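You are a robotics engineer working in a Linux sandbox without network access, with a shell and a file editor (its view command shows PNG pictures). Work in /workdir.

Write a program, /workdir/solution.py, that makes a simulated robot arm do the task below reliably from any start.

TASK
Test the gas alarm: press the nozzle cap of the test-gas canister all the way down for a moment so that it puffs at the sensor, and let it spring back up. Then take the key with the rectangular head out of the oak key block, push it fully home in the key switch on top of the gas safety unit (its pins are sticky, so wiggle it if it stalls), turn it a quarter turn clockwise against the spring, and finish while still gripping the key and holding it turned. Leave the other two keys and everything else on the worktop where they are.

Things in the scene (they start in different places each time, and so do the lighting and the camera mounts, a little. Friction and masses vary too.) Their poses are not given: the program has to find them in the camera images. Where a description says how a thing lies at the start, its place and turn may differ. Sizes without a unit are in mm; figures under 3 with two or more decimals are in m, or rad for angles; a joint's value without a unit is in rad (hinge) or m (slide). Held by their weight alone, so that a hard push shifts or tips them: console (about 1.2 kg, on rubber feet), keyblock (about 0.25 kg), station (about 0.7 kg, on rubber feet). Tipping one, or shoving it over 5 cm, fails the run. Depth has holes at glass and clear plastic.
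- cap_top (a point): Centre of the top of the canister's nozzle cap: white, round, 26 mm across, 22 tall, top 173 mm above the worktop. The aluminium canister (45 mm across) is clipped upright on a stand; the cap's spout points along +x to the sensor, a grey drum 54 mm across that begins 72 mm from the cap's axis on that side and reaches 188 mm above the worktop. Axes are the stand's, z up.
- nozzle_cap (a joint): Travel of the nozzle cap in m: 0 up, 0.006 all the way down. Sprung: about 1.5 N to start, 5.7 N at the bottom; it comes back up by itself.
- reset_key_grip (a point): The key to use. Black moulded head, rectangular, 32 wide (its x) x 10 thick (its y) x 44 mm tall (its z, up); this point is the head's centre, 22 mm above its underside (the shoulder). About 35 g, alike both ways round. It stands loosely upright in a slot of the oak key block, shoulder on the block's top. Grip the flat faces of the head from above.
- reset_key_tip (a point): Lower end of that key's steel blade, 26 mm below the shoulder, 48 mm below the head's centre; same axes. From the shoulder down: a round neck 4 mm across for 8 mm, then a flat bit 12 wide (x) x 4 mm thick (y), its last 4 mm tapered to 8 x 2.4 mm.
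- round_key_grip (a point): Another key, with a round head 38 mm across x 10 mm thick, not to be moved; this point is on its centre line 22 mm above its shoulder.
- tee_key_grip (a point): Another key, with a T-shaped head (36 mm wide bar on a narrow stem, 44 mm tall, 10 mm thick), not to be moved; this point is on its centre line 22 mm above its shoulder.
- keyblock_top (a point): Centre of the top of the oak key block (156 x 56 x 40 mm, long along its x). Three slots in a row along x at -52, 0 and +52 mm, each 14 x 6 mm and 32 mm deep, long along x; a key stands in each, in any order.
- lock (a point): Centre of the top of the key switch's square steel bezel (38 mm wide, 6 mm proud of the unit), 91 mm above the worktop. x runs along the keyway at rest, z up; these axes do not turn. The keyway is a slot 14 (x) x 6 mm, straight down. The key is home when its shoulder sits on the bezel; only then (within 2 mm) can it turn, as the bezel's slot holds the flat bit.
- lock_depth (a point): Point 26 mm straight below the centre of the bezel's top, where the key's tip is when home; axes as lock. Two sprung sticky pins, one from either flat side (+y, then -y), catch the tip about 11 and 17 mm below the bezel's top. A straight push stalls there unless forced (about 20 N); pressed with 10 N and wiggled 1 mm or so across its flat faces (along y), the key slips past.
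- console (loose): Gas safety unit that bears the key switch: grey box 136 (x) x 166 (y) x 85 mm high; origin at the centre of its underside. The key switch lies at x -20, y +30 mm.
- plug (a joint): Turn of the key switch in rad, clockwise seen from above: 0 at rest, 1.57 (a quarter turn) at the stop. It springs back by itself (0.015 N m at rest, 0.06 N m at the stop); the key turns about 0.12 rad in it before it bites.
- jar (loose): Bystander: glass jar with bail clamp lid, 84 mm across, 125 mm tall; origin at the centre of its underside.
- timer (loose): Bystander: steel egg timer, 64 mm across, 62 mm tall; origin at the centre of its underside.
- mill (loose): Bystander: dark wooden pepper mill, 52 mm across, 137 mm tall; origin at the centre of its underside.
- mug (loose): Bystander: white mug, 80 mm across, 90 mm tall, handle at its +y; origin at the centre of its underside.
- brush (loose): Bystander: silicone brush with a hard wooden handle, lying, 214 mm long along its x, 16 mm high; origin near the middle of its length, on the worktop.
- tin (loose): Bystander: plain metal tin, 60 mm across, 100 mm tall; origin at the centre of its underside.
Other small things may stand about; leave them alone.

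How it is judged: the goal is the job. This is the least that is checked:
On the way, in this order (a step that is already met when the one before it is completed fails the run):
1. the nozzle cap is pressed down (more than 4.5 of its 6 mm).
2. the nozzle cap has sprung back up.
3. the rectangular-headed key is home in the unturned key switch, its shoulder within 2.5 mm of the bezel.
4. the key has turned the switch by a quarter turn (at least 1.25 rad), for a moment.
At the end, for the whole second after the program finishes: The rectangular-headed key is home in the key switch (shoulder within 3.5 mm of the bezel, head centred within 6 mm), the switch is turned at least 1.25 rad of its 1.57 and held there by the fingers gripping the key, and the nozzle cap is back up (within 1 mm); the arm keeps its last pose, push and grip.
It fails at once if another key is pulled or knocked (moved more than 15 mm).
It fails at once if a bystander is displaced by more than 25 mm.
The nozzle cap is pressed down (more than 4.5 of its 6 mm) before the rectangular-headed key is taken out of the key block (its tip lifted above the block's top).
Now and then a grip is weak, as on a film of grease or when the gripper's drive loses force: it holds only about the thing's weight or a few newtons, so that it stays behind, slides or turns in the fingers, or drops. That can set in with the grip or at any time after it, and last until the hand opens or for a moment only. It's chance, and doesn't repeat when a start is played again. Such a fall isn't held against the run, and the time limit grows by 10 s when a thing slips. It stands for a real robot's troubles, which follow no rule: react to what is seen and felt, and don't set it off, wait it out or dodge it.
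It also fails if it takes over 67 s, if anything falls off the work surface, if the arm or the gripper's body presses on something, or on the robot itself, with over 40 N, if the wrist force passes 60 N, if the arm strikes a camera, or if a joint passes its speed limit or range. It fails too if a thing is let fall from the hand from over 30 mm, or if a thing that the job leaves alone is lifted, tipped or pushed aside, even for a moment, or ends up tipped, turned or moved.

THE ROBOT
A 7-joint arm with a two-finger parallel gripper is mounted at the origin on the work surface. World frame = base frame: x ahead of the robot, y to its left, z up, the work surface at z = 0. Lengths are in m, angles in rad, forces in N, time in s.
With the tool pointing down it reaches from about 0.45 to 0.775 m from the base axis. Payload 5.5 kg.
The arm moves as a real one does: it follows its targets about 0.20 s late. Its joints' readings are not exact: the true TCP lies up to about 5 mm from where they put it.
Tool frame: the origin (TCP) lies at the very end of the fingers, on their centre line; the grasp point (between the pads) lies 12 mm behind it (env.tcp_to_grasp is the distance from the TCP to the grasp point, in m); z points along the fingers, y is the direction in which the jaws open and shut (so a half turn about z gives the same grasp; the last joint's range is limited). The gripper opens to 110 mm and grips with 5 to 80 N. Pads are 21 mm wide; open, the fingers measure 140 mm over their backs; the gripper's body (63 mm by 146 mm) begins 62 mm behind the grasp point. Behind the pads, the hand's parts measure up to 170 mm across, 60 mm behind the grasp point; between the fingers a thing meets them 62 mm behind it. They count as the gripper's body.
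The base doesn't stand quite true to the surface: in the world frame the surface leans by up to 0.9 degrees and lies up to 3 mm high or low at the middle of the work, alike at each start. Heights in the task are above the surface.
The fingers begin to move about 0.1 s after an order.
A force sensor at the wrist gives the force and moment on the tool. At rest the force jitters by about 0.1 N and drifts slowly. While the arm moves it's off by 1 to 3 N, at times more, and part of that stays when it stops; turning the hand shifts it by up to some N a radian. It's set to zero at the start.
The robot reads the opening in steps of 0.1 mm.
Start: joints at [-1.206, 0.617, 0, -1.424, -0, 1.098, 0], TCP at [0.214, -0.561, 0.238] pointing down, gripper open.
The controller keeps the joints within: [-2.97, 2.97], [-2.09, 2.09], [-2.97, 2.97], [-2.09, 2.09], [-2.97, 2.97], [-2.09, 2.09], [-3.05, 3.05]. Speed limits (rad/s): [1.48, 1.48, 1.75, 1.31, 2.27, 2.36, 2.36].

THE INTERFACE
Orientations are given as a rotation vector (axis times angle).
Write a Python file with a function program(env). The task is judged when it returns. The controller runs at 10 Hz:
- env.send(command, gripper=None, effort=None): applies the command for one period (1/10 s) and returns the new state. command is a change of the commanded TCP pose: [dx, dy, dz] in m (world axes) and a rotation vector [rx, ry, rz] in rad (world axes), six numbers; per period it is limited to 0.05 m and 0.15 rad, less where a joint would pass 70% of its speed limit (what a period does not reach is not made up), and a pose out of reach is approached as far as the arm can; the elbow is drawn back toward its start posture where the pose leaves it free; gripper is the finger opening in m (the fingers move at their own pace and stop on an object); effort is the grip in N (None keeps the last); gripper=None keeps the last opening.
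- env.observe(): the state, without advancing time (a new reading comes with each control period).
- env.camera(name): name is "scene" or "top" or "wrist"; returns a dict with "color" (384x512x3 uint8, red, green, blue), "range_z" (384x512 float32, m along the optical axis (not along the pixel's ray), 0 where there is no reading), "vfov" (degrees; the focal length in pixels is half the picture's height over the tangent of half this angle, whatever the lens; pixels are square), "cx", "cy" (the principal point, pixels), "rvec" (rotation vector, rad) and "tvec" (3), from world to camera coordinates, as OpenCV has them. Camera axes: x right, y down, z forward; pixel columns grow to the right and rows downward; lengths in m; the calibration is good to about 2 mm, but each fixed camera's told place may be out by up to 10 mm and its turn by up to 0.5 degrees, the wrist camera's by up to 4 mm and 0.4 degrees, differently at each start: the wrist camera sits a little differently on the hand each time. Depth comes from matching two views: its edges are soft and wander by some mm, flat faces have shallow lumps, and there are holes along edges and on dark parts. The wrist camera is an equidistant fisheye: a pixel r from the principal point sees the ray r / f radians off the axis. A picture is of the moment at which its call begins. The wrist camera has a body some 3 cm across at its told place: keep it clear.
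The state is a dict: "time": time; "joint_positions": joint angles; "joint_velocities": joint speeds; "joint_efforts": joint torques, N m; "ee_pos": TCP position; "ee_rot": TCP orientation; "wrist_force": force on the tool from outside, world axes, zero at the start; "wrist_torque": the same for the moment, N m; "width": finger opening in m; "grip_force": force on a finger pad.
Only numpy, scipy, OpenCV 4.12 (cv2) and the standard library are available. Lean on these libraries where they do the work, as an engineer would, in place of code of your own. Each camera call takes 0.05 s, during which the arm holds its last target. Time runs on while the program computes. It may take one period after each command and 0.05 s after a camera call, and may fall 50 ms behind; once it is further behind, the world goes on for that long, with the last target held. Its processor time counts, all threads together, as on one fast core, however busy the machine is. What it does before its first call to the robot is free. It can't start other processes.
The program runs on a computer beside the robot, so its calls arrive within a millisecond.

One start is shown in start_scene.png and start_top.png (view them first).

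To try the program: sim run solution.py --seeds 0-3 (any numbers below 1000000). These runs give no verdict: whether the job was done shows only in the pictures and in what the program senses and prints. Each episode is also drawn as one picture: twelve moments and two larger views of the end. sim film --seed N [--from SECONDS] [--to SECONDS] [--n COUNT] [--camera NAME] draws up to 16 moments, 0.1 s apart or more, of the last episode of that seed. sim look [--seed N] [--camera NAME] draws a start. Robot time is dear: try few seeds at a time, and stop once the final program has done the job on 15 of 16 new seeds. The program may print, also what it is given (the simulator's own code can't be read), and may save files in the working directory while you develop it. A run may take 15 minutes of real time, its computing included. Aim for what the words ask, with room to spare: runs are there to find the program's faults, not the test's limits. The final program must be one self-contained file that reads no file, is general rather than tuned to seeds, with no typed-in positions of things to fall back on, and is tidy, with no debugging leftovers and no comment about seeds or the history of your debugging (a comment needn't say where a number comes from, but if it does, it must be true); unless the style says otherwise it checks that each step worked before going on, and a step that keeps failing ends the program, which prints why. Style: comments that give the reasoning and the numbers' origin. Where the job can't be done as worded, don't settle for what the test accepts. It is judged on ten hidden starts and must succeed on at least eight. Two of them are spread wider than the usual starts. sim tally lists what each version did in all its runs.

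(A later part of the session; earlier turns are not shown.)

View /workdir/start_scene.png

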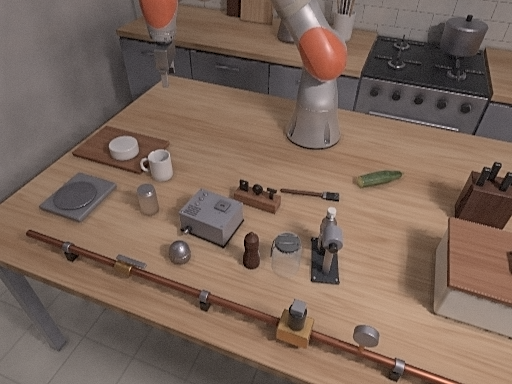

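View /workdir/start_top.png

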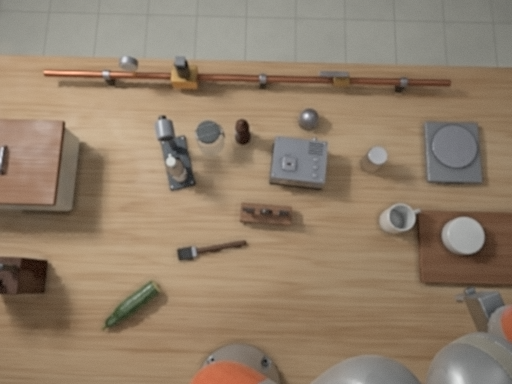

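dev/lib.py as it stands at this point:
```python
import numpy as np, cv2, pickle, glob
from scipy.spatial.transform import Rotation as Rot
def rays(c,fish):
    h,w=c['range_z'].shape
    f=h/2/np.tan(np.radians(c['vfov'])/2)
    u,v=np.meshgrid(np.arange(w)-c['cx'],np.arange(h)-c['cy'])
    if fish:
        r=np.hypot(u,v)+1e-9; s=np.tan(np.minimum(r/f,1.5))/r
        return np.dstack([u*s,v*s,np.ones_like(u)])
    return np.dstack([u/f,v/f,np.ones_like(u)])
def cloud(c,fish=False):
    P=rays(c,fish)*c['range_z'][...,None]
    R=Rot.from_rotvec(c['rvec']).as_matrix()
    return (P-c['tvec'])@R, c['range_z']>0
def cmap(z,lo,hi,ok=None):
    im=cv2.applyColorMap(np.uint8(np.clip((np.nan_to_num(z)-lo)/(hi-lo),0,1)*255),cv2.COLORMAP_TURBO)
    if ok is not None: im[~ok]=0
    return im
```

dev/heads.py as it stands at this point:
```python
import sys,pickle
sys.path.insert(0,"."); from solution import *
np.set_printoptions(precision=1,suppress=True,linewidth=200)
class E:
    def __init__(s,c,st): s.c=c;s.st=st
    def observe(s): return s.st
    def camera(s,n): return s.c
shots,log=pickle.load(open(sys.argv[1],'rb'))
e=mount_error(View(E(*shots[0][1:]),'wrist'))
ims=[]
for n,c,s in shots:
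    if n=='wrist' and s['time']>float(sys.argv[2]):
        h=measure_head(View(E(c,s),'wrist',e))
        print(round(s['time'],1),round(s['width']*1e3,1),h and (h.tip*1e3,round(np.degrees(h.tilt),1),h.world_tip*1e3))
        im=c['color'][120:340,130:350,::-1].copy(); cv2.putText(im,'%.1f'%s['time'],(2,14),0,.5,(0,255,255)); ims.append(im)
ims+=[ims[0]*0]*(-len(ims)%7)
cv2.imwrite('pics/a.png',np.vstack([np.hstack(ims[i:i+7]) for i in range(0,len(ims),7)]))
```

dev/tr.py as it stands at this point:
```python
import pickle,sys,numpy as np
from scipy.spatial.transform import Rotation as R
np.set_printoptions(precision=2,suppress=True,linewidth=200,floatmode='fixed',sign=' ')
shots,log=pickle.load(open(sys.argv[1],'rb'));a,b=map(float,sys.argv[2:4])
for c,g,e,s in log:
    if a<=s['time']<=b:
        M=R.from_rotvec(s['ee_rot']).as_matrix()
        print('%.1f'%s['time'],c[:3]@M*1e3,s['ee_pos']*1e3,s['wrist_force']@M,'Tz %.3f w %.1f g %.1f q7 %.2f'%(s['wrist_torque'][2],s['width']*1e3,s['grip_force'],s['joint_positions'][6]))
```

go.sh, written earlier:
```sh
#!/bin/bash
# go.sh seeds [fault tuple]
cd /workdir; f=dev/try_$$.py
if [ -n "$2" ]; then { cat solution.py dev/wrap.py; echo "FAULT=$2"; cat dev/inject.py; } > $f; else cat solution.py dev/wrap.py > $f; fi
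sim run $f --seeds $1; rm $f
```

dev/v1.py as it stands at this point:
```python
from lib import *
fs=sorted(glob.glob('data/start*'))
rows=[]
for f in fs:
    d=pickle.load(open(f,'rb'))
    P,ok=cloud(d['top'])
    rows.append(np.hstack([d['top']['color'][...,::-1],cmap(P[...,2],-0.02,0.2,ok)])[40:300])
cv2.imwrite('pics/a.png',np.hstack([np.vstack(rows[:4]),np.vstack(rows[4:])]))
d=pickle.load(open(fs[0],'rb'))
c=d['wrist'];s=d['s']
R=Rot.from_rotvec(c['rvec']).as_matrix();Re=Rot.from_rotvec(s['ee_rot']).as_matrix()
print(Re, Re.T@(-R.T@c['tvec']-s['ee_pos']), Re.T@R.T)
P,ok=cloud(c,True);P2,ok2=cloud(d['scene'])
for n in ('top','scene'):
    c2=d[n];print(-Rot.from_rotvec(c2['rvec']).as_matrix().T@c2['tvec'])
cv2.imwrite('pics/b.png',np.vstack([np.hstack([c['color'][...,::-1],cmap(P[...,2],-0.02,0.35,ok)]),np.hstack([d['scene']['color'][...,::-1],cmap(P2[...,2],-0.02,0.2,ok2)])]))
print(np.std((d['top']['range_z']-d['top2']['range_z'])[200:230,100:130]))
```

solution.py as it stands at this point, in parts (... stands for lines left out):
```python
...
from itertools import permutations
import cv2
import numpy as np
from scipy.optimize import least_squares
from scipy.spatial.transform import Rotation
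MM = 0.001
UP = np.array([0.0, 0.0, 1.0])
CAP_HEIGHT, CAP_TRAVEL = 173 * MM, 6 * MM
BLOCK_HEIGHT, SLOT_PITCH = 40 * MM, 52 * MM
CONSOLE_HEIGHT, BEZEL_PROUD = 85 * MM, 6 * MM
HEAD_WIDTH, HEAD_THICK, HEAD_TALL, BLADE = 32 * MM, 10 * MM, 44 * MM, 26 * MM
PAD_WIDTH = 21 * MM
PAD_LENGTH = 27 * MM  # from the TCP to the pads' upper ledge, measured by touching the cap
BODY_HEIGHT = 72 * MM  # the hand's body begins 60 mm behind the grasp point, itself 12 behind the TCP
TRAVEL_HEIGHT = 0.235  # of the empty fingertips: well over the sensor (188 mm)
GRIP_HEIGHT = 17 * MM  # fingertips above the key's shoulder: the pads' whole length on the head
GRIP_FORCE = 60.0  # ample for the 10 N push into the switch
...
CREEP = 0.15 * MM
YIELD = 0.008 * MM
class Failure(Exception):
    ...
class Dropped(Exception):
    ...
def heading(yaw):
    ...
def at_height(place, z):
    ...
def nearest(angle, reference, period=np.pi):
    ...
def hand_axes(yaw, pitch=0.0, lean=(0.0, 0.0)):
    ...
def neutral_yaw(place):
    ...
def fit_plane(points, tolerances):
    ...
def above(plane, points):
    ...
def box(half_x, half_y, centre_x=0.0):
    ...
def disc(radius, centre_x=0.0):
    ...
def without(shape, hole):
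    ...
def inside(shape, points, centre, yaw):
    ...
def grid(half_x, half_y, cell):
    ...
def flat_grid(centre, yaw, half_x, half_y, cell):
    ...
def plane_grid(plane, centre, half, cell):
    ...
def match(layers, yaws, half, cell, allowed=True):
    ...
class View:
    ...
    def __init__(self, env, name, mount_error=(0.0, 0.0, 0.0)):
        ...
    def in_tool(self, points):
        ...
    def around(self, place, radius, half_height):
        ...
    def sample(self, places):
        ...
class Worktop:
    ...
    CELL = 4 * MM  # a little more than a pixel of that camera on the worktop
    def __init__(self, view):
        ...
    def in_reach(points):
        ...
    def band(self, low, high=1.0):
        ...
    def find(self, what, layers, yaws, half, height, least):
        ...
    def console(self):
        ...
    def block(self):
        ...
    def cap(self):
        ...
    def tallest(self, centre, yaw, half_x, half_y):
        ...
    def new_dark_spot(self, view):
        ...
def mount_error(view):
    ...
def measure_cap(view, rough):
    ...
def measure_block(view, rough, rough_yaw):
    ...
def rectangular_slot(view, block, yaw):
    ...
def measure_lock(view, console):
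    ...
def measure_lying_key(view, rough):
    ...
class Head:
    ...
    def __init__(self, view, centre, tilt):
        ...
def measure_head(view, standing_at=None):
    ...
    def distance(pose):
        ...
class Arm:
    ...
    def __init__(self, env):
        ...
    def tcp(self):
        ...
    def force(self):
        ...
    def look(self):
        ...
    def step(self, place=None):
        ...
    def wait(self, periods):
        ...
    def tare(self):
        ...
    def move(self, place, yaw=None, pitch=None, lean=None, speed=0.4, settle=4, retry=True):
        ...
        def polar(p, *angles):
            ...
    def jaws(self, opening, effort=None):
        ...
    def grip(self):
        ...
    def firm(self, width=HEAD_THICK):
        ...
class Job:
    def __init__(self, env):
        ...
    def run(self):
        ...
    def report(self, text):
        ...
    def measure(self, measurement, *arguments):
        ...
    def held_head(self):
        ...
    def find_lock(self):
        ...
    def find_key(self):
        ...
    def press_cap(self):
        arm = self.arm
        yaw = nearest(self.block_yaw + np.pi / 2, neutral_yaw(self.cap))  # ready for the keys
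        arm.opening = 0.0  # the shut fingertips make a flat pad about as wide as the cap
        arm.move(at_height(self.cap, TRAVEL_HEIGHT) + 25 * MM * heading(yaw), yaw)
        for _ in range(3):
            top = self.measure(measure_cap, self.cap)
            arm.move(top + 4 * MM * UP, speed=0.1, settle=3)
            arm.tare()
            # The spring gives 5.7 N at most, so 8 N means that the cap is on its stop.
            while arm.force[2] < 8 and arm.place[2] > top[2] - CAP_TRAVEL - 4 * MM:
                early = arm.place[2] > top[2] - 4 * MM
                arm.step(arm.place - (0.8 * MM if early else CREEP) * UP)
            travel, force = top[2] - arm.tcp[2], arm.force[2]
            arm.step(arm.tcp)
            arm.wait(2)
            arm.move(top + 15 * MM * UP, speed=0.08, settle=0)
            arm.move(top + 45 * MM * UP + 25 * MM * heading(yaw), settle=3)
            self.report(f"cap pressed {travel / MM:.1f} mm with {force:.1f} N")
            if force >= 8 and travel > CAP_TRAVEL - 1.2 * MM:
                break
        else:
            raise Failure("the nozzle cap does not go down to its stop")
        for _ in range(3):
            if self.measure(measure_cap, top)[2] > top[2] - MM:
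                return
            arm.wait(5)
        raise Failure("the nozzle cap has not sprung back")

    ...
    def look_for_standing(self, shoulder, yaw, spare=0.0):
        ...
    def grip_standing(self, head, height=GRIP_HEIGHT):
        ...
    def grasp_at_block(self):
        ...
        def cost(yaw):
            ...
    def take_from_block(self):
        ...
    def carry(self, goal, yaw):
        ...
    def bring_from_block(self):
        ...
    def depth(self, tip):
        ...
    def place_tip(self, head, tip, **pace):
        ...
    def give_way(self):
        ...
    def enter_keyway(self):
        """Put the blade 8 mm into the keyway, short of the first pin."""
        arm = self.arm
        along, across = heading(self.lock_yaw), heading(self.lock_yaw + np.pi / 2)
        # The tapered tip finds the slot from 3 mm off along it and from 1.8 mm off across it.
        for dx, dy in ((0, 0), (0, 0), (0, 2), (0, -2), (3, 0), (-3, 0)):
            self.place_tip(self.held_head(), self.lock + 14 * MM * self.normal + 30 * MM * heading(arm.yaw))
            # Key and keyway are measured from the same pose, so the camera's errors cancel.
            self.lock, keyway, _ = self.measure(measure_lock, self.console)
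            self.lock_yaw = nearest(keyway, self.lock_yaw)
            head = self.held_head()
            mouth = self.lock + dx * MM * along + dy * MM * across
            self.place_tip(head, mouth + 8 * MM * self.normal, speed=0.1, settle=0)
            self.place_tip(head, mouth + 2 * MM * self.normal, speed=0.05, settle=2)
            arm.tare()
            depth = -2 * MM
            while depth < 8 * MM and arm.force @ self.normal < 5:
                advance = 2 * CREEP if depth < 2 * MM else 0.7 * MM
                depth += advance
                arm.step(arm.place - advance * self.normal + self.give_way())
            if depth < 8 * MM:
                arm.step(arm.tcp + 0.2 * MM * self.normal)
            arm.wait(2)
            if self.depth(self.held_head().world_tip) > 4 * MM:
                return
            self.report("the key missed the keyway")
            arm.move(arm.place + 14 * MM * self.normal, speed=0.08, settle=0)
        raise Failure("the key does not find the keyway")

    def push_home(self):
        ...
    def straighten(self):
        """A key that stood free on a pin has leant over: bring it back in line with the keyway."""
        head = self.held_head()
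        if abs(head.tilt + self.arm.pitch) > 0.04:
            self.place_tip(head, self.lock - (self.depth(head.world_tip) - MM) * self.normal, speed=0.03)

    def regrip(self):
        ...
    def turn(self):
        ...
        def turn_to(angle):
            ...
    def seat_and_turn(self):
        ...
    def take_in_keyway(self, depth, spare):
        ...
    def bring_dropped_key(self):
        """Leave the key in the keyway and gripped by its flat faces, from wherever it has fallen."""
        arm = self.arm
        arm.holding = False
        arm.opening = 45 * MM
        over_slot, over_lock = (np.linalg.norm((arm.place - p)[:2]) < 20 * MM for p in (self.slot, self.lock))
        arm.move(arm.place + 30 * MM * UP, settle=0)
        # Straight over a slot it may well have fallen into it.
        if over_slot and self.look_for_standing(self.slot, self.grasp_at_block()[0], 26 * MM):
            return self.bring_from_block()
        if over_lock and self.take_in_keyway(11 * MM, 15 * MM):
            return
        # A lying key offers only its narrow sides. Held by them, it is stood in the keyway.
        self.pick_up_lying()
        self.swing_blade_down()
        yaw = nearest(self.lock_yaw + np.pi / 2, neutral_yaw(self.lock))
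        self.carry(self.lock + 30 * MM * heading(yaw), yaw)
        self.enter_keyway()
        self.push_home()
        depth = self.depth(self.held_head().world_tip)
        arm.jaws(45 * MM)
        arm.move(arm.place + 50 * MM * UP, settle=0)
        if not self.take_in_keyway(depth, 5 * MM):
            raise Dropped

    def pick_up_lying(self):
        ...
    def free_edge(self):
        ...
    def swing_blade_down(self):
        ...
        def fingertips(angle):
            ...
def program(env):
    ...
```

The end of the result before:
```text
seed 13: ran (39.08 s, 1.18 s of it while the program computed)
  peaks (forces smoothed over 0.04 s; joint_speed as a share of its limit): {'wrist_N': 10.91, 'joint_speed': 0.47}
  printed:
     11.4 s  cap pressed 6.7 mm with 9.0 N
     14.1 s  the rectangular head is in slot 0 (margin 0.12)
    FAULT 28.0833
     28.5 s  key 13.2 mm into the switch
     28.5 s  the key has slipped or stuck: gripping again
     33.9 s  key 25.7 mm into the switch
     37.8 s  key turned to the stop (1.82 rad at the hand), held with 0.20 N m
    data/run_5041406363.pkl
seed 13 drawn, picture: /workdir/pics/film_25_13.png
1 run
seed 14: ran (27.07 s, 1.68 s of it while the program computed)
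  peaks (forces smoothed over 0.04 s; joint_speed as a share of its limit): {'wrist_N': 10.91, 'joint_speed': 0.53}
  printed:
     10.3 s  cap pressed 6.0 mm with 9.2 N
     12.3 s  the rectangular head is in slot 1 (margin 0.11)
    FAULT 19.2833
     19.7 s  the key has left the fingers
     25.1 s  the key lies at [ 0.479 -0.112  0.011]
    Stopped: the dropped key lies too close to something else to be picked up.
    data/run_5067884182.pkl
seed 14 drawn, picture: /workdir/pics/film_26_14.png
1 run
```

```bash
cd /workdir; cat > dev/shots.py <<'E'
import sys,pickle
sys.path.insert(0,".")
from solution import *
from lib import cmap
shots,log=pickle.load(open(sys.argv[1],'rb'))
ims=[]
for n,c,s in shots:
    if float(sys.argv[2])<s['time']<float(sys.argv[3]):
        im=c['color'][...,::-1].copy(); cv2.putText(im,'%.1f'%s['time'],(2,14),0,.5,(0,255,255)); ims.append(im)
ims=ims[:12]; ims+=[ims[0]*0]*(-len(ims)%3)
cv2.imwrite('pics/a.png',np.vstack([np.hstack(ims[i:i+3]) for i in range(0,len(ims),3)]))
E
python3 dev/shots.py data/run_5067884182.pkl 20 99
```

View /workdir/pics/a.png

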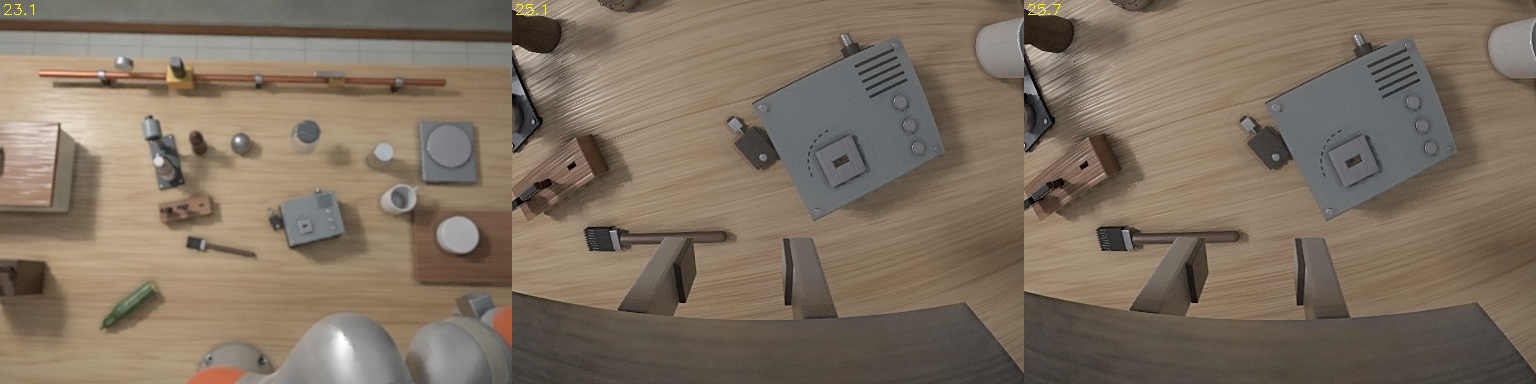

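```bash
cd /workdir; dev/go.sh 15 "('carry',11,2,0.016)" & dev/go.sh 16 "('enter_keyway',6,2,0.016)"; wait
```

```text
seed 16: ran (35.86 s, 1.26 s of it while the program computed)
  peaks (forces smoothed over 0.04 s; joint_speed as a share of its limit): {'wrist_N': 12.45, 'joint_speed': 0.5}
  printed:
     10.3 s  cap pressed 6.0 mm with 10.4 N
     13.0 s  the rectangular head is in slot -1 (margin 0.12)
    FAULT 21.45
     30.7 s  key 25.6 mm into the switch
     34.6 s  key turned to the stop (1.82 rad at the hand), held with 0.19 N m
    data/run_5117460400.pkl
seed 16 drawn, picture: /workdir/pics/film_27_16.png
1 run
seed 15: ran (45.6 s, 2.4 s of it while the program computed)
  peaks (forces smoothed over 0.04 s; joint_speed as a share of its limit): {'wrist_N': 10.43, 'joint_speed': 0.65}
  printed:
     10.7 s  cap pressed 6.0 mm with 8.2 N
     12.8 s  the rectangular head is in slot 1 (margin 0.14)
    FAULT 19.5917
     20.0 s  the key has left the fingers
     25.4 s  the key lies at [ 0.632 -0.084  0.01 ]
    Stopped: the arm cannot reach [ 0.655 -0.212  0.134].
    data/run_5127393374.pkl
seed 15 drawn, picture: /workdir/pics/film_28_15.png
1 run
```

```bash
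cd /workdir; python3 dev/heads.py data/run_5117460400.pkl 17; python3 dev/tr.py data/run_5117460400.pkl 21.3 22.2; python3 dev/heads.py data/run_5127393374.pkl 30; python3 dev/tr.py data/run_5127393374.pkl 33 50 | awk 'NR%2'; python3 dev/shots.py data/run_5127393374.pkl 20 99; sim film --seed 15 --from 29 --to 44 --n 16 --camera wrist
```

View /workdir/pics/a.png

```text
17.3 9.7 (array([-0.5,  0. , 42.9]), np.float64(-0.1), array([ 611.4, -103.6,   14.7]))
18.1 9.7 (array([-0.2,  0. , 42.8]), np.float64(0.3), array([ 611.5, -104. ,   24.5]))
20.8 9.7 (array([ 0. ,  0. , 42.9]), np.float64(0.5), array([ 433.9, -342.6,  157.2]))
21.8 15.9 (array([ 0. ,  0. , 62.6]), np.float64(-0.1), array([ 411.2, -359.5,   86.2]))
21.9 9.4 (array([ 0.1,  0. , 62.4]), np.float64(0.3), array([ 411.3, -359.5,   86.2]))
25.9 9.4 (array([-0.1,  0. , 62.4]), np.float64(0.2), array([ 414.5, -329.9,   83.8]))
25.9 9.4 (array([ 0.4,  0. , 62.4]), np.float64(0.6), array([ 414.5, -330.3,   83.7]))
30.7 9.4 (array([-0.1,  0. , 62.4]), np.float64(0.1), array([ 414.8, -330. ,   66.4]))
34.4 9.4 (array([ 0.3,  0. , 62.3]), np.float64(0.5), array([ 414. , -330.1,   66.7]))
21.4 [ 0.07 -0.18  5.73] [ 412.02 -359.95  165.63] [ 0.40  0.19  1.23] Tz -0.015 w 9.7 g 60.0 q7 -2.18
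21.4 [ 0.00  0.00  0.00] [ 411.99 -360.01  156.26] [-0.01  0.35  2.27] Tz -0.015 w 9.7 g 60.0 q7 -2.18
21.6 [ 0.00  0.00  0.00] [ 411.97 -360.01  151.39] [ 0.02  0.54  1.16] Tz -0.014 w 9.7 g 60.0 q7 -2.18
21.6 [ 0.00  0.00  0.00] [ 412.02 -360.07  149.51] [-0.59 -0.06 -0.13] Tz -0.009 w 15.1 g 0.0 q7 -2.18
21.8 [ 0.00  0.00  0.00] [ 412.04 -360.09  148.80] [-0.45 -0.08  0.06] Tz -0.011 w 15.9 g 0.0 q7 -2.18
22.1 [-1.90 -0.07 -0.86] [ 412.18 -360.03  148.57] [-0.19  0.22 -2.35] Tz 0.000 w 9.4 g 60.0 q7 -2.18
22.2 [-3.79 -0.11 -1.72] [ 412.19 -359.16  148.88] [-0.09  0.08  0.43] Tz -0.009 w 9.4 g 60.0 q7 -2.18
40.1 31.6 (array([-21.3,   0. ,  33.8]), np.float64(-30.4), array([ 649.4, -203.8,  165.8]))
42.0 31.6 (array([-21.3,   0. ,  33.7]), np.float64(-30.5), array([ 624.6, -203.2,  105.3]))
42.1 31.6 (array([-21.4,   0. ,  33.7]), np.float64(-30.6), array([ 624.6, -203.2,  105.2]))
33.0 [-0.02  0.09 -5.47] [633.48 -78.53 181.72] [-0.74  0.05 -1.61] Tz -0.004 w 31.5 g 60.0 q7 -1.77
33.2 [ 6.91 -5.84 -0.12] [634.93 -80.03 196.93] [-0.90  0.96 -0.87] Tz -0.016 w 31.5 g 60.0 q7 -1.77
33.4 [ 13.63 -12.24  -0.25] [645.80 -90.82 199.63] [-1.35  1.33 -0.63] Tz 0.002 w 31.5 g 60.0 q7 -1.72
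33.6 [  9.51 -10.21  -0.18] [ 666.97 -113.19  200.01] [ 1.12  0.13 -0.21] Tz -0.009 w 31.5 g 60.0 q7 -1.62
33.8 [ 2.84 -3.74 -0.06] [ 685.46 -134.55  199.98] [ 0.83 -0.58  0.66] Tz -0.026 w 31.5 g 60.0 q7 -1.53
34.0 [-0.04 -0.19 10.89] [ 693.57 -144.35  197.23] [ 0.96  0.07 -1.18] Tz -0.016 w 31.5 g 60.0 q7 -1.49
34.2 [-0.09 -0.37 21.79] [ 695.13 -146.10  178.87] [ 0.54  0.59 -0.74] Tz -0.016 w 31.5 g 60.0 q7 -1.48
34.4 [-0.07 -0.28 16.34] [ 695.44 -146.35  142.44] [ 0.93  0.68  0.30] Tz -0.011 w 31.5 g 60.0 q7 -1.48
34.6 [-0.02 -0.10  5.45] [ 695.20 -146.31  109.02] [ 0.97  0.49  0.88] Tz -0.016 w 31.5 g 60.0 q7 -1.48
34.8 [ 0.00  0.00  0.00] [ 695.02 -146.27   94.03] [ 0.34  0.04  1.19] Tz -0.019 w 31.5 g 60.0 q7 -1.48
35.0 [ 0.00  0.00  0.00] [ 695.08 -146.28   91.42] [ 0.22  0.38  0.25] Tz -0.018 w 31.5 g 60.0 q7 -1.48
35.2 [ 0.00  0.00  0.00] [ 695.10 -146.29   91.09] [ 0.30  0.48  0.16] Tz -0.011 w 31.9 g 5.0 q7 -1.47
35.4 [-0.53 -0.03  1.52] [ 694.99 -146.69   90.30] [ 0.11  0.15  0.03] Tz -0.009 w 31.9 g 5.0 q7 -1.47
35.6 [-0.32 -0.03  1.58] [ 695.01 -146.62   87.68] [ 0.14  0.23 -1.92] Tz -0.003 w 31.9 g 5.0 q7 -1.47
35.8 [-0.10 -0.03  1.61] [ 695.21 -146.11   84.68] [ 0.44  0.72 -2.03] Tz -0.025 w 31.9 g 5.0 q7 -1.47
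36.0 [ 0.12 -0.03  1.61] [ 695.29 -145.87   81.49] [ 0.02  0.79 -1.72] Tz -0.017 w 31.9 g 5.0 q7 -1.47
36.2 [ 0.34 -0.03  1.57] [ 695.22 -146.00   78.28] [-0.05  1.00 -2.61] Tz -0.033 w 31.9 g 5.0 q7 -1.47
36.4 [ 0.55 -0.03  1.51] [ 695.05 -146.52   75.12] [-0.59  1.02 -2.12] Tz -0.036 w 31.9 g 5.0 q7 -1.47
36.6 [ 0.75 -0.02  1.42] [ 694.74 -147.45   72.09] [-1.24  1.12 -2.10] Tz -0.035 w 31.9 g 5.0 q7 -1.47
36.8 [ 0.94 -0.02  1.31] [ 694.30 -148.78   69.20] [-1.75  1.39 -1.74] Tz -0.029 w 31.9 g 5.0 q7 -1.47
37.0 [ 1.11 -0.02  1.17] [ 693.76 -150.45   66.55] [-2.32  0.80 -1.39] Tz -0.006 w 31.9 g 5.0 q7 -1.47
37.2 [ 1.26 -0.02  1.00] [ 693.10 -152.44   64.16] [-2.97  0.96 -1.03] Tz -0.022 w 31.9 g 5.0 q7 -1.48
37.4 [ 0.00  0.00  0.00] [ 692.52 -154.15   62.51] [-3.39  0.65 -1.00] Tz -0.008 w 31.9 g 5.0 q7 -1.48
37.6 [-5.00  0.02 -0.02] [ 693.07 -152.64   62.18] [ 1.10 -0.02  0.03] Tz -0.013 w 31.6 g 60.0 q7 -1.48
37.8 [ 0.04  0.17 -9.85] [ 694.83 -146.81   64.51] [-0.12 -0.05  1.33] Tz -0.003 w 31.6 g 60.0 q7 -1.47
38.0 [  0.08   0.35 -19.70] [ 695.28 -145.55   81.12] [ 0.47 -0.15  1.79] Tz -0.004 w 31.6 g 60.0 q7 -1.47
38.2 [  0.08   0.35 -19.70] [ 695.59 -145.48  114.24] [ 0.81 -0.02 -0.68] Tz -0.016 w 31.6 g 60.0 q7 -1.46
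38.4 [  0.06   0.26 -14.77] [ 695.75 -145.47  152.60] [ 1.24  0.22 -0.35] Tz -0.015 w 31.6 g 60.0 q7 -1.46
38.6 [ 0.02  0.08 -4.92] [ 695.72 -145.44  183.59] [ 0.41  0.00 -0.81] Tz -0.011 w 31.6 g 60.0 q7 -1.46
38.8 [ 3.45  1.85  0.05] [ 694.83 -146.02  197.23] [ 0.22 -0.53 -0.59] Tz -0.013 w 31.6 g 60.0 q7 -1.45
39.0 [ 7.17  3.03  0.10] [ 689.83 -150.48  199.57] [-0.50 -0.48 -0.15] Tz 0.011 w 31.6 g 60.0 q7 -1.35
39.2 [ 7.56  1.57  0.10] [ 680.09 -159.15  199.86] [-0.13 -0.05  0.11] Tz 0.001 w 31.6 g 60.0 q7 -1.17
39.4 [ 7.65 -0.20  0.10] [ 668.62 -168.99  199.89] [-0.51 -0.08  0.43] Tz -0.003 w 31.6 g 60.0 q7 -0.95
39.6 [ 7.33 -1.97  0.10] [ 656.78 -178.66  199.90] [-0.03 -0.98  0.66] Tz -0.008 w 31.6 g 60.0 q7 -0.73
39.8 [ 6.60 -3.60  0.10] [ 644.77 -188.01  199.90] [ 0.32  0.47  0.37] Tz -0.004 w 31.6 g 60.0 q7 -0.51
40.0 [ 2.79 -2.48  0.05] [ 633.42 -196.47  199.94] [-0.10  0.03  0.62] Tz -0.007 w 31.6 g 60.0 q7 -0.30
40.3 [-0.02  0.01  1.25] [ 625.49 -202.16  199.97] [ 0.96 -0.14 -0.15] Tz -0.016 w 31.6 g 60.0 q7 -0.15
40.5 [-0.13  0.03  3.75] [ 624.28 -202.93  197.86] [ 0.83 -0.08 -0.07] Tz -0.004 w 31.6 g 60.0 q7 -0.11
40.7 [-0.48  0.04  4.97] [ 624.29 -202.96  191.27] [ 0.08  0.16  0.39] Tz -0.001 w 31.6 g 60.0 q7 -0.10
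40.9 [-0.93  0.04  4.91] [ 624.43 -202.93  181.79] [ 0.50  0.01 -0.92] Tz -0.003 w 31.6 g 60.0 q7 -0.08
41.1 [-1.40  0.04  4.80] [ 624.53 -202.89  171.86] [ 0.10 -1.22  0.51] Tz -0.006 w 31.6 g 60.0 q7 -0.07
41.3 [-1.85  0.04  4.64] [ 624.69 -202.90  161.90] [-0.25  0.06  0.48] Tz -0.005 w 31.6 g 60.0 q7 -0.05
41.5 [-1.13  0.02  2.23] [ 624.79 -202.93  152.54] [-0.78  0.25 -0.25] Tz -0.006 w 31.6 g 60.0 q7 -0.04
41.7 [ 0.00  0.00  0.00] [ 624.35 -202.86  146.70] [-0.29  0.32  0.85] Tz -0.009 w 31.6 g 60.0 q7 -0.03
41.9 [ 0.00  0.00  0.00] [ 623.99 -202.84  145.21] [ 0.07 -0.09  0.13] Tz -0.003 w 31.6 g 60.0 q7 -0.02
42.3 [-1.87  0.07 -0.77] [ 624.02 -202.87  145.10] [ 0.29 -0.02  0.37] Tz -0.001 w 31.6 g 60.0 q7 -0.02
42.5 [-5.62  0.20 -2.31] [ 627.46 -203.82  144.69] [ 0.55 -0.22  0.61] Tz -0.010 w 31.6 g 60.0 q7 -0.02
42.7 [-5.62  0.21 -2.31] [ 635.18 -205.92  143.12] [ 0.07  0.33  0.00] Tz -0.001 w 31.6 g 60.0 q7 -0.01
42.9 [-1.88  0.07 -0.76] [ 638.90 -206.78  140.71] [-0.24  0.17  0.17] Tz -0.002 w 31.6 g 60.0 q7 -0.00
43.1 [-1.50 -0.00  2.60] [ 639.94 -206.99  138.87] [ 0.21 -0.16  0.08] Tz -0.011 w 31.6 g 60.0 q7 -0.00
43.3 [ 0.00  0.00  0.00] [ 640.01 -207.01  135.15] [ 0.18 -0.52  0.31] Tz -0.008 w 31.6 g 60.0 q7 -0.00
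43.5 [ 0.00  0.00  0.00] [ 640.01 -207.02  133.70] [ 0.24 -0.34  0.37] Tz -0.002 w 31.6 g 60.0 q7 -0.00
43.7 [-3.23  0.01 -2.06] [ 639.96 -207.01  133.50] [ 0.38 -0.13  0.05] Tz -0.013 w 31.6 g 60.0 q7 -0.00
43.9 [-3.22  0.01 -2.07] [ 639.62 -206.87  133.17] [ 0.06 -0.07  0.37] Tz -0.007 w 31.6 g 60.0 q7 0.00
44.1 [ 0.00  0.00  0.00] [ 640.36 -207.10  132.95] [-0.17  0.20  0.35] Tz -0.003 w 31.6 g 60.0 q7 0.00
44.3 [ 0.00  0.00  0.00] [ 640.53 -207.16  132.93] [ 0.16  0.21  0.39] Tz -0.011 w 31.6 g 60.0 q7 0.00
picture: /workdir/pics/part_0_15.png
```

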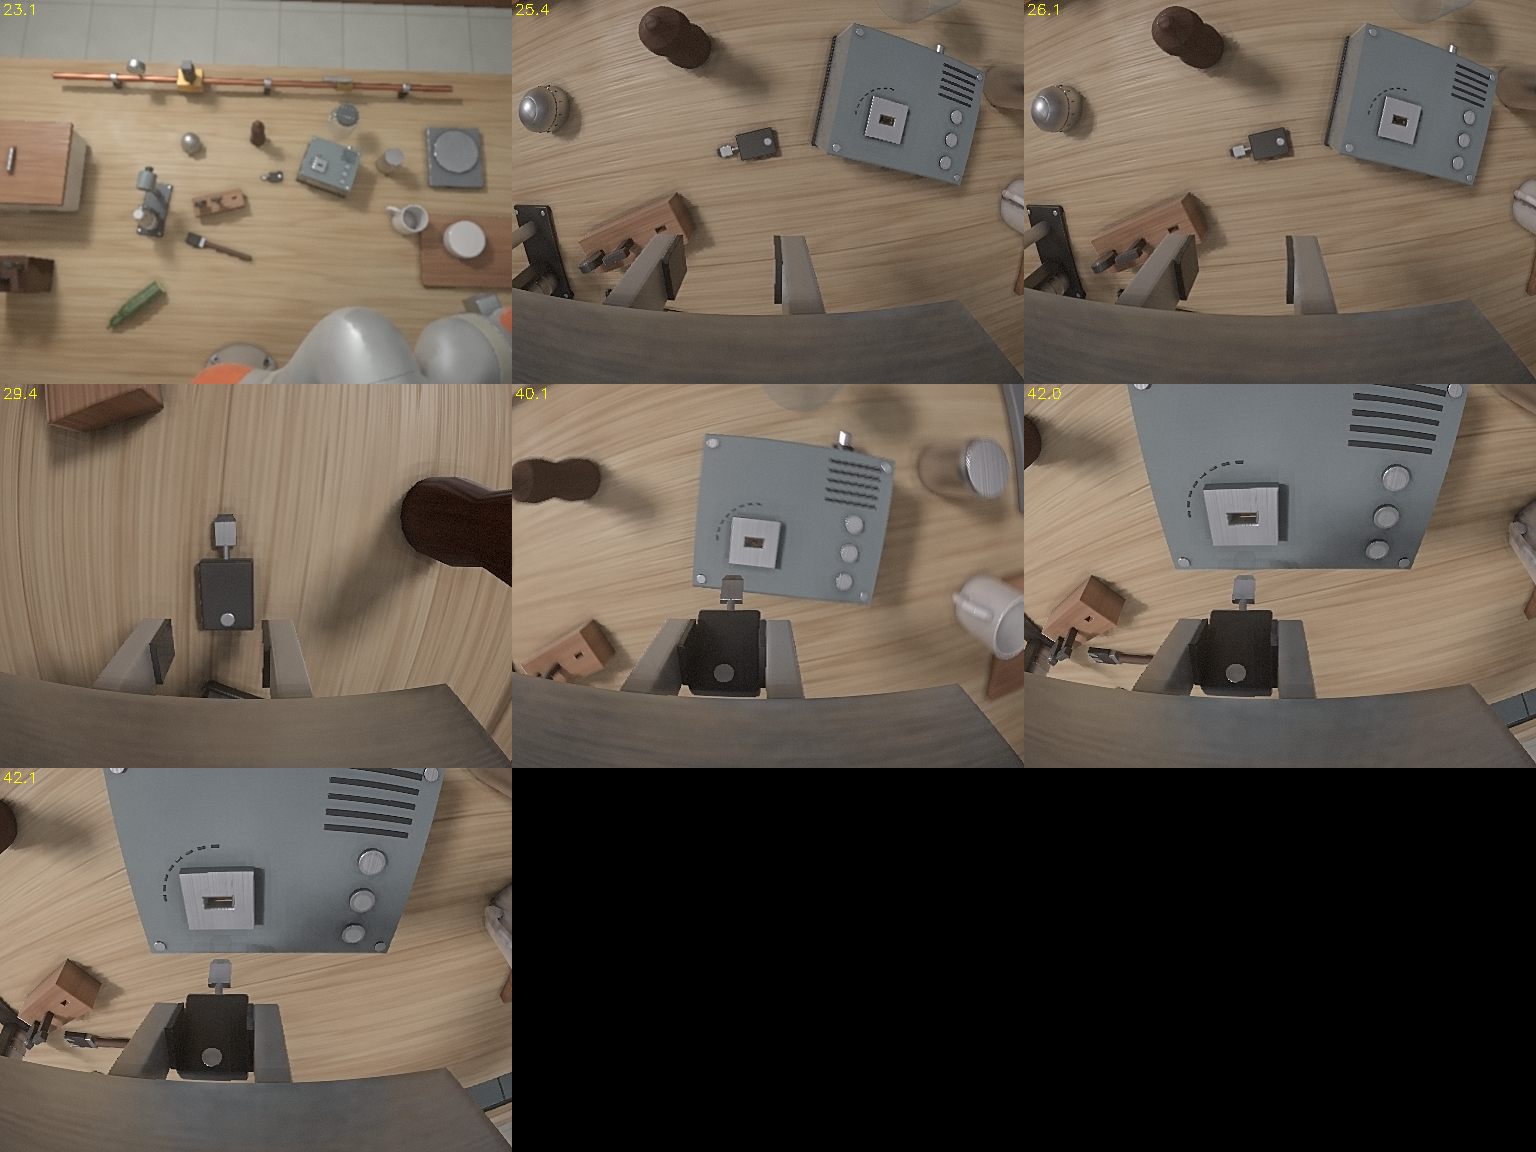

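```bash
cd /workdir; python3 - <<'E'
s=open('solution.py').read()
def rep(a,b):
    global s
    assert s.count(a)==1,a
    s=s.replace(a,b)
rep('''        arm.wait(2)
        arm.effort = GRIP_FORCE
        arm.move(arm.place - 10 * MM * heading(yaw), settle=0)
''','''        # Close in by feel, with less force than would shove the unit, for the last of the swing.
        for _ in range(15):
            if arm.force @ heading(yaw) < -6:
                break
            arm.step(arm.place + 0.4 * MM * heading(yaw))
        arm.effort = GRIP_FORCE
        arm.step(arm.tcp)
        arm.move(arm.place - 10 * MM * heading(yaw), settle=0)
''')
rep('''        yaw = nearest(self.lock_yaw + np.pi / 2, neutral_yaw(self.lock))
''','''        # What tilt remains leans the wrist toward the camera's side, normally away from the base.
        # For a far switch the hand is turned round, if the last joint allows.
        neutral = neutral_yaw(self.lock)
        yaw = nearest(self.lock_yaw + np.pi / 2, neutral)
        if np.linalg.norm(self.lock[:2]) > 0.64 and abs(yaw - neutral) > 0.35:
            yaw -= np.pi * np.sign(yaw - neutral)
''')
rep('''            self.place_tip(self.held_head(), self.lock + 14 * MM * self.normal + 30 * MM * heading(arm.yaw))
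''','''            lookout = self.lock + 14 * MM * self.normal + 30 * MM * heading(arm.yaw)
            self.place_tip(self.held_head(), lookout)
''')
rep('''            head = self.held_head()
            mouth =''','''            head = self.held_head()
            if self.depth(head.world_tip) > -10 * MM:  # it has slid down: lift it over the bezel
                self.place_tip(head, lookout, settle=0)
            mouth =''')
open('solution.py','w').write(s)
E
dev/go.sh 15 "('carry',11,2,0.016)" & dev/go.sh 17 "('enter_keyway',3,4,0.016)" & dev/go.sh 18 "('enter_keyway',18,4,0.016)" & dev/go.sh 19 "('turn',14,-1,0.012)"; wait
```

```text
seed 18: ran (34.1 s, 1.2 s of it while the program computed)
  peaks (forces smoothed over 0.04 s; joint_speed as a share of its limit): {'wrist_N': 10.6, 'joint_speed': 0.48}
  printed:
     10.7 s  cap pressed 6.1 mm with 8.5 N
     13.5 s  the rectangular head is in slot -1 (margin 0.11)
    FAULT 23.5
     29.0 s  key 25.6 mm into the switch
     32.8 s  key turned to the stop (1.80 rad at the hand), held with 0.19 N m
    data/run_5209939676.pkl
seed 18 drawn, picture: /workdir/pics/film_32_18.png
1 run
seed 19: ran (41.83 s, 1.23 s of it while the program computed)
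  peaks (forces smoothed over 0.04 s; joint_speed as a share of its limit): {'wrist_N': 12.3, 'joint_speed': 0.45}
  printed:
     10.8 s  cap pressed 6.6 mm with 10.0 N
     13.0 s  the rectangular head is in slot 1 (margin 0.12)
     31.0 s  key 26.2 mm into the switch
    FAULT 32.475
     34.5 s  the key has slipped or stuck: gripping again
     36.7 s  key 26.2 mm into the switch
     40.5 s  key turned to the stop (1.80 rad at the hand), held with 0.18 N m
    data/run_5218241117.pkl
seed 19 drawn, picture: /workdir/pics/film_31_19.png
1 run
seed 17: ran (44.43 s, 1.23 s of it while the program computed)
  peaks (forces smoothed over 0.04 s; joint_speed as a share of its limit): {'wrist_N': 11.0, 'joint_speed': 0.49}
  printed:
     10.7 s  cap pressed 6.3 mm with 9.1 N
     12.9 s  the rectangular head is in slot 0 (margin 0.09)
     18.4 s  the grip on the key is weak: gripping again
     22.8 s  the grip on the key is weak: gripping again
    FAULT 29.525
     39.3 s  key 25.6 mm into the switch
     43.1 s  key turned to the stop (1.80 rad at the hand), held with 0.20 N m
    data/run_5222282250.pkl
seed 17 drawn, picture: /workdir/pics/film_30_17.png
1 run
seed 15: ran (77.68 s, 4.03 s of it while the program computed)
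  peaks (forces smoothed over 0.04 s; joint_speed as a share of its limit): {'wrist_N': 11.08, 'joint_speed': 0.54}
  printed:
     10.7 s  cap pressed 6.0 mm with 8.8 N
     12.7 s  the rectangular head is in slot 1 (margin 0.13)
    FAULT 19.5417
     19.9 s  the key has left the fingers
     25.4 s  the key lies at [ 0.641 -0.099  0.01 ]
     32.1 s  the key has left the fingers
     38.5 s  the key lies at [ 0.638 -0.099  0.01 ]
     58.0 s  the key missed the keyway
     61.6 s  the key missed the keyway
     65.4 s  the key missed the keyway
     68.7 s  the key missed the keyway
     72.2 s  the key missed the keyway
     76.0 s  the key missed the keyway
    Stopped: the key does not find the keyway.
    data/run_5257596955.pkl
seed 15 drawn, picture: /workdir/pics/film_29_15.png
1 run
```

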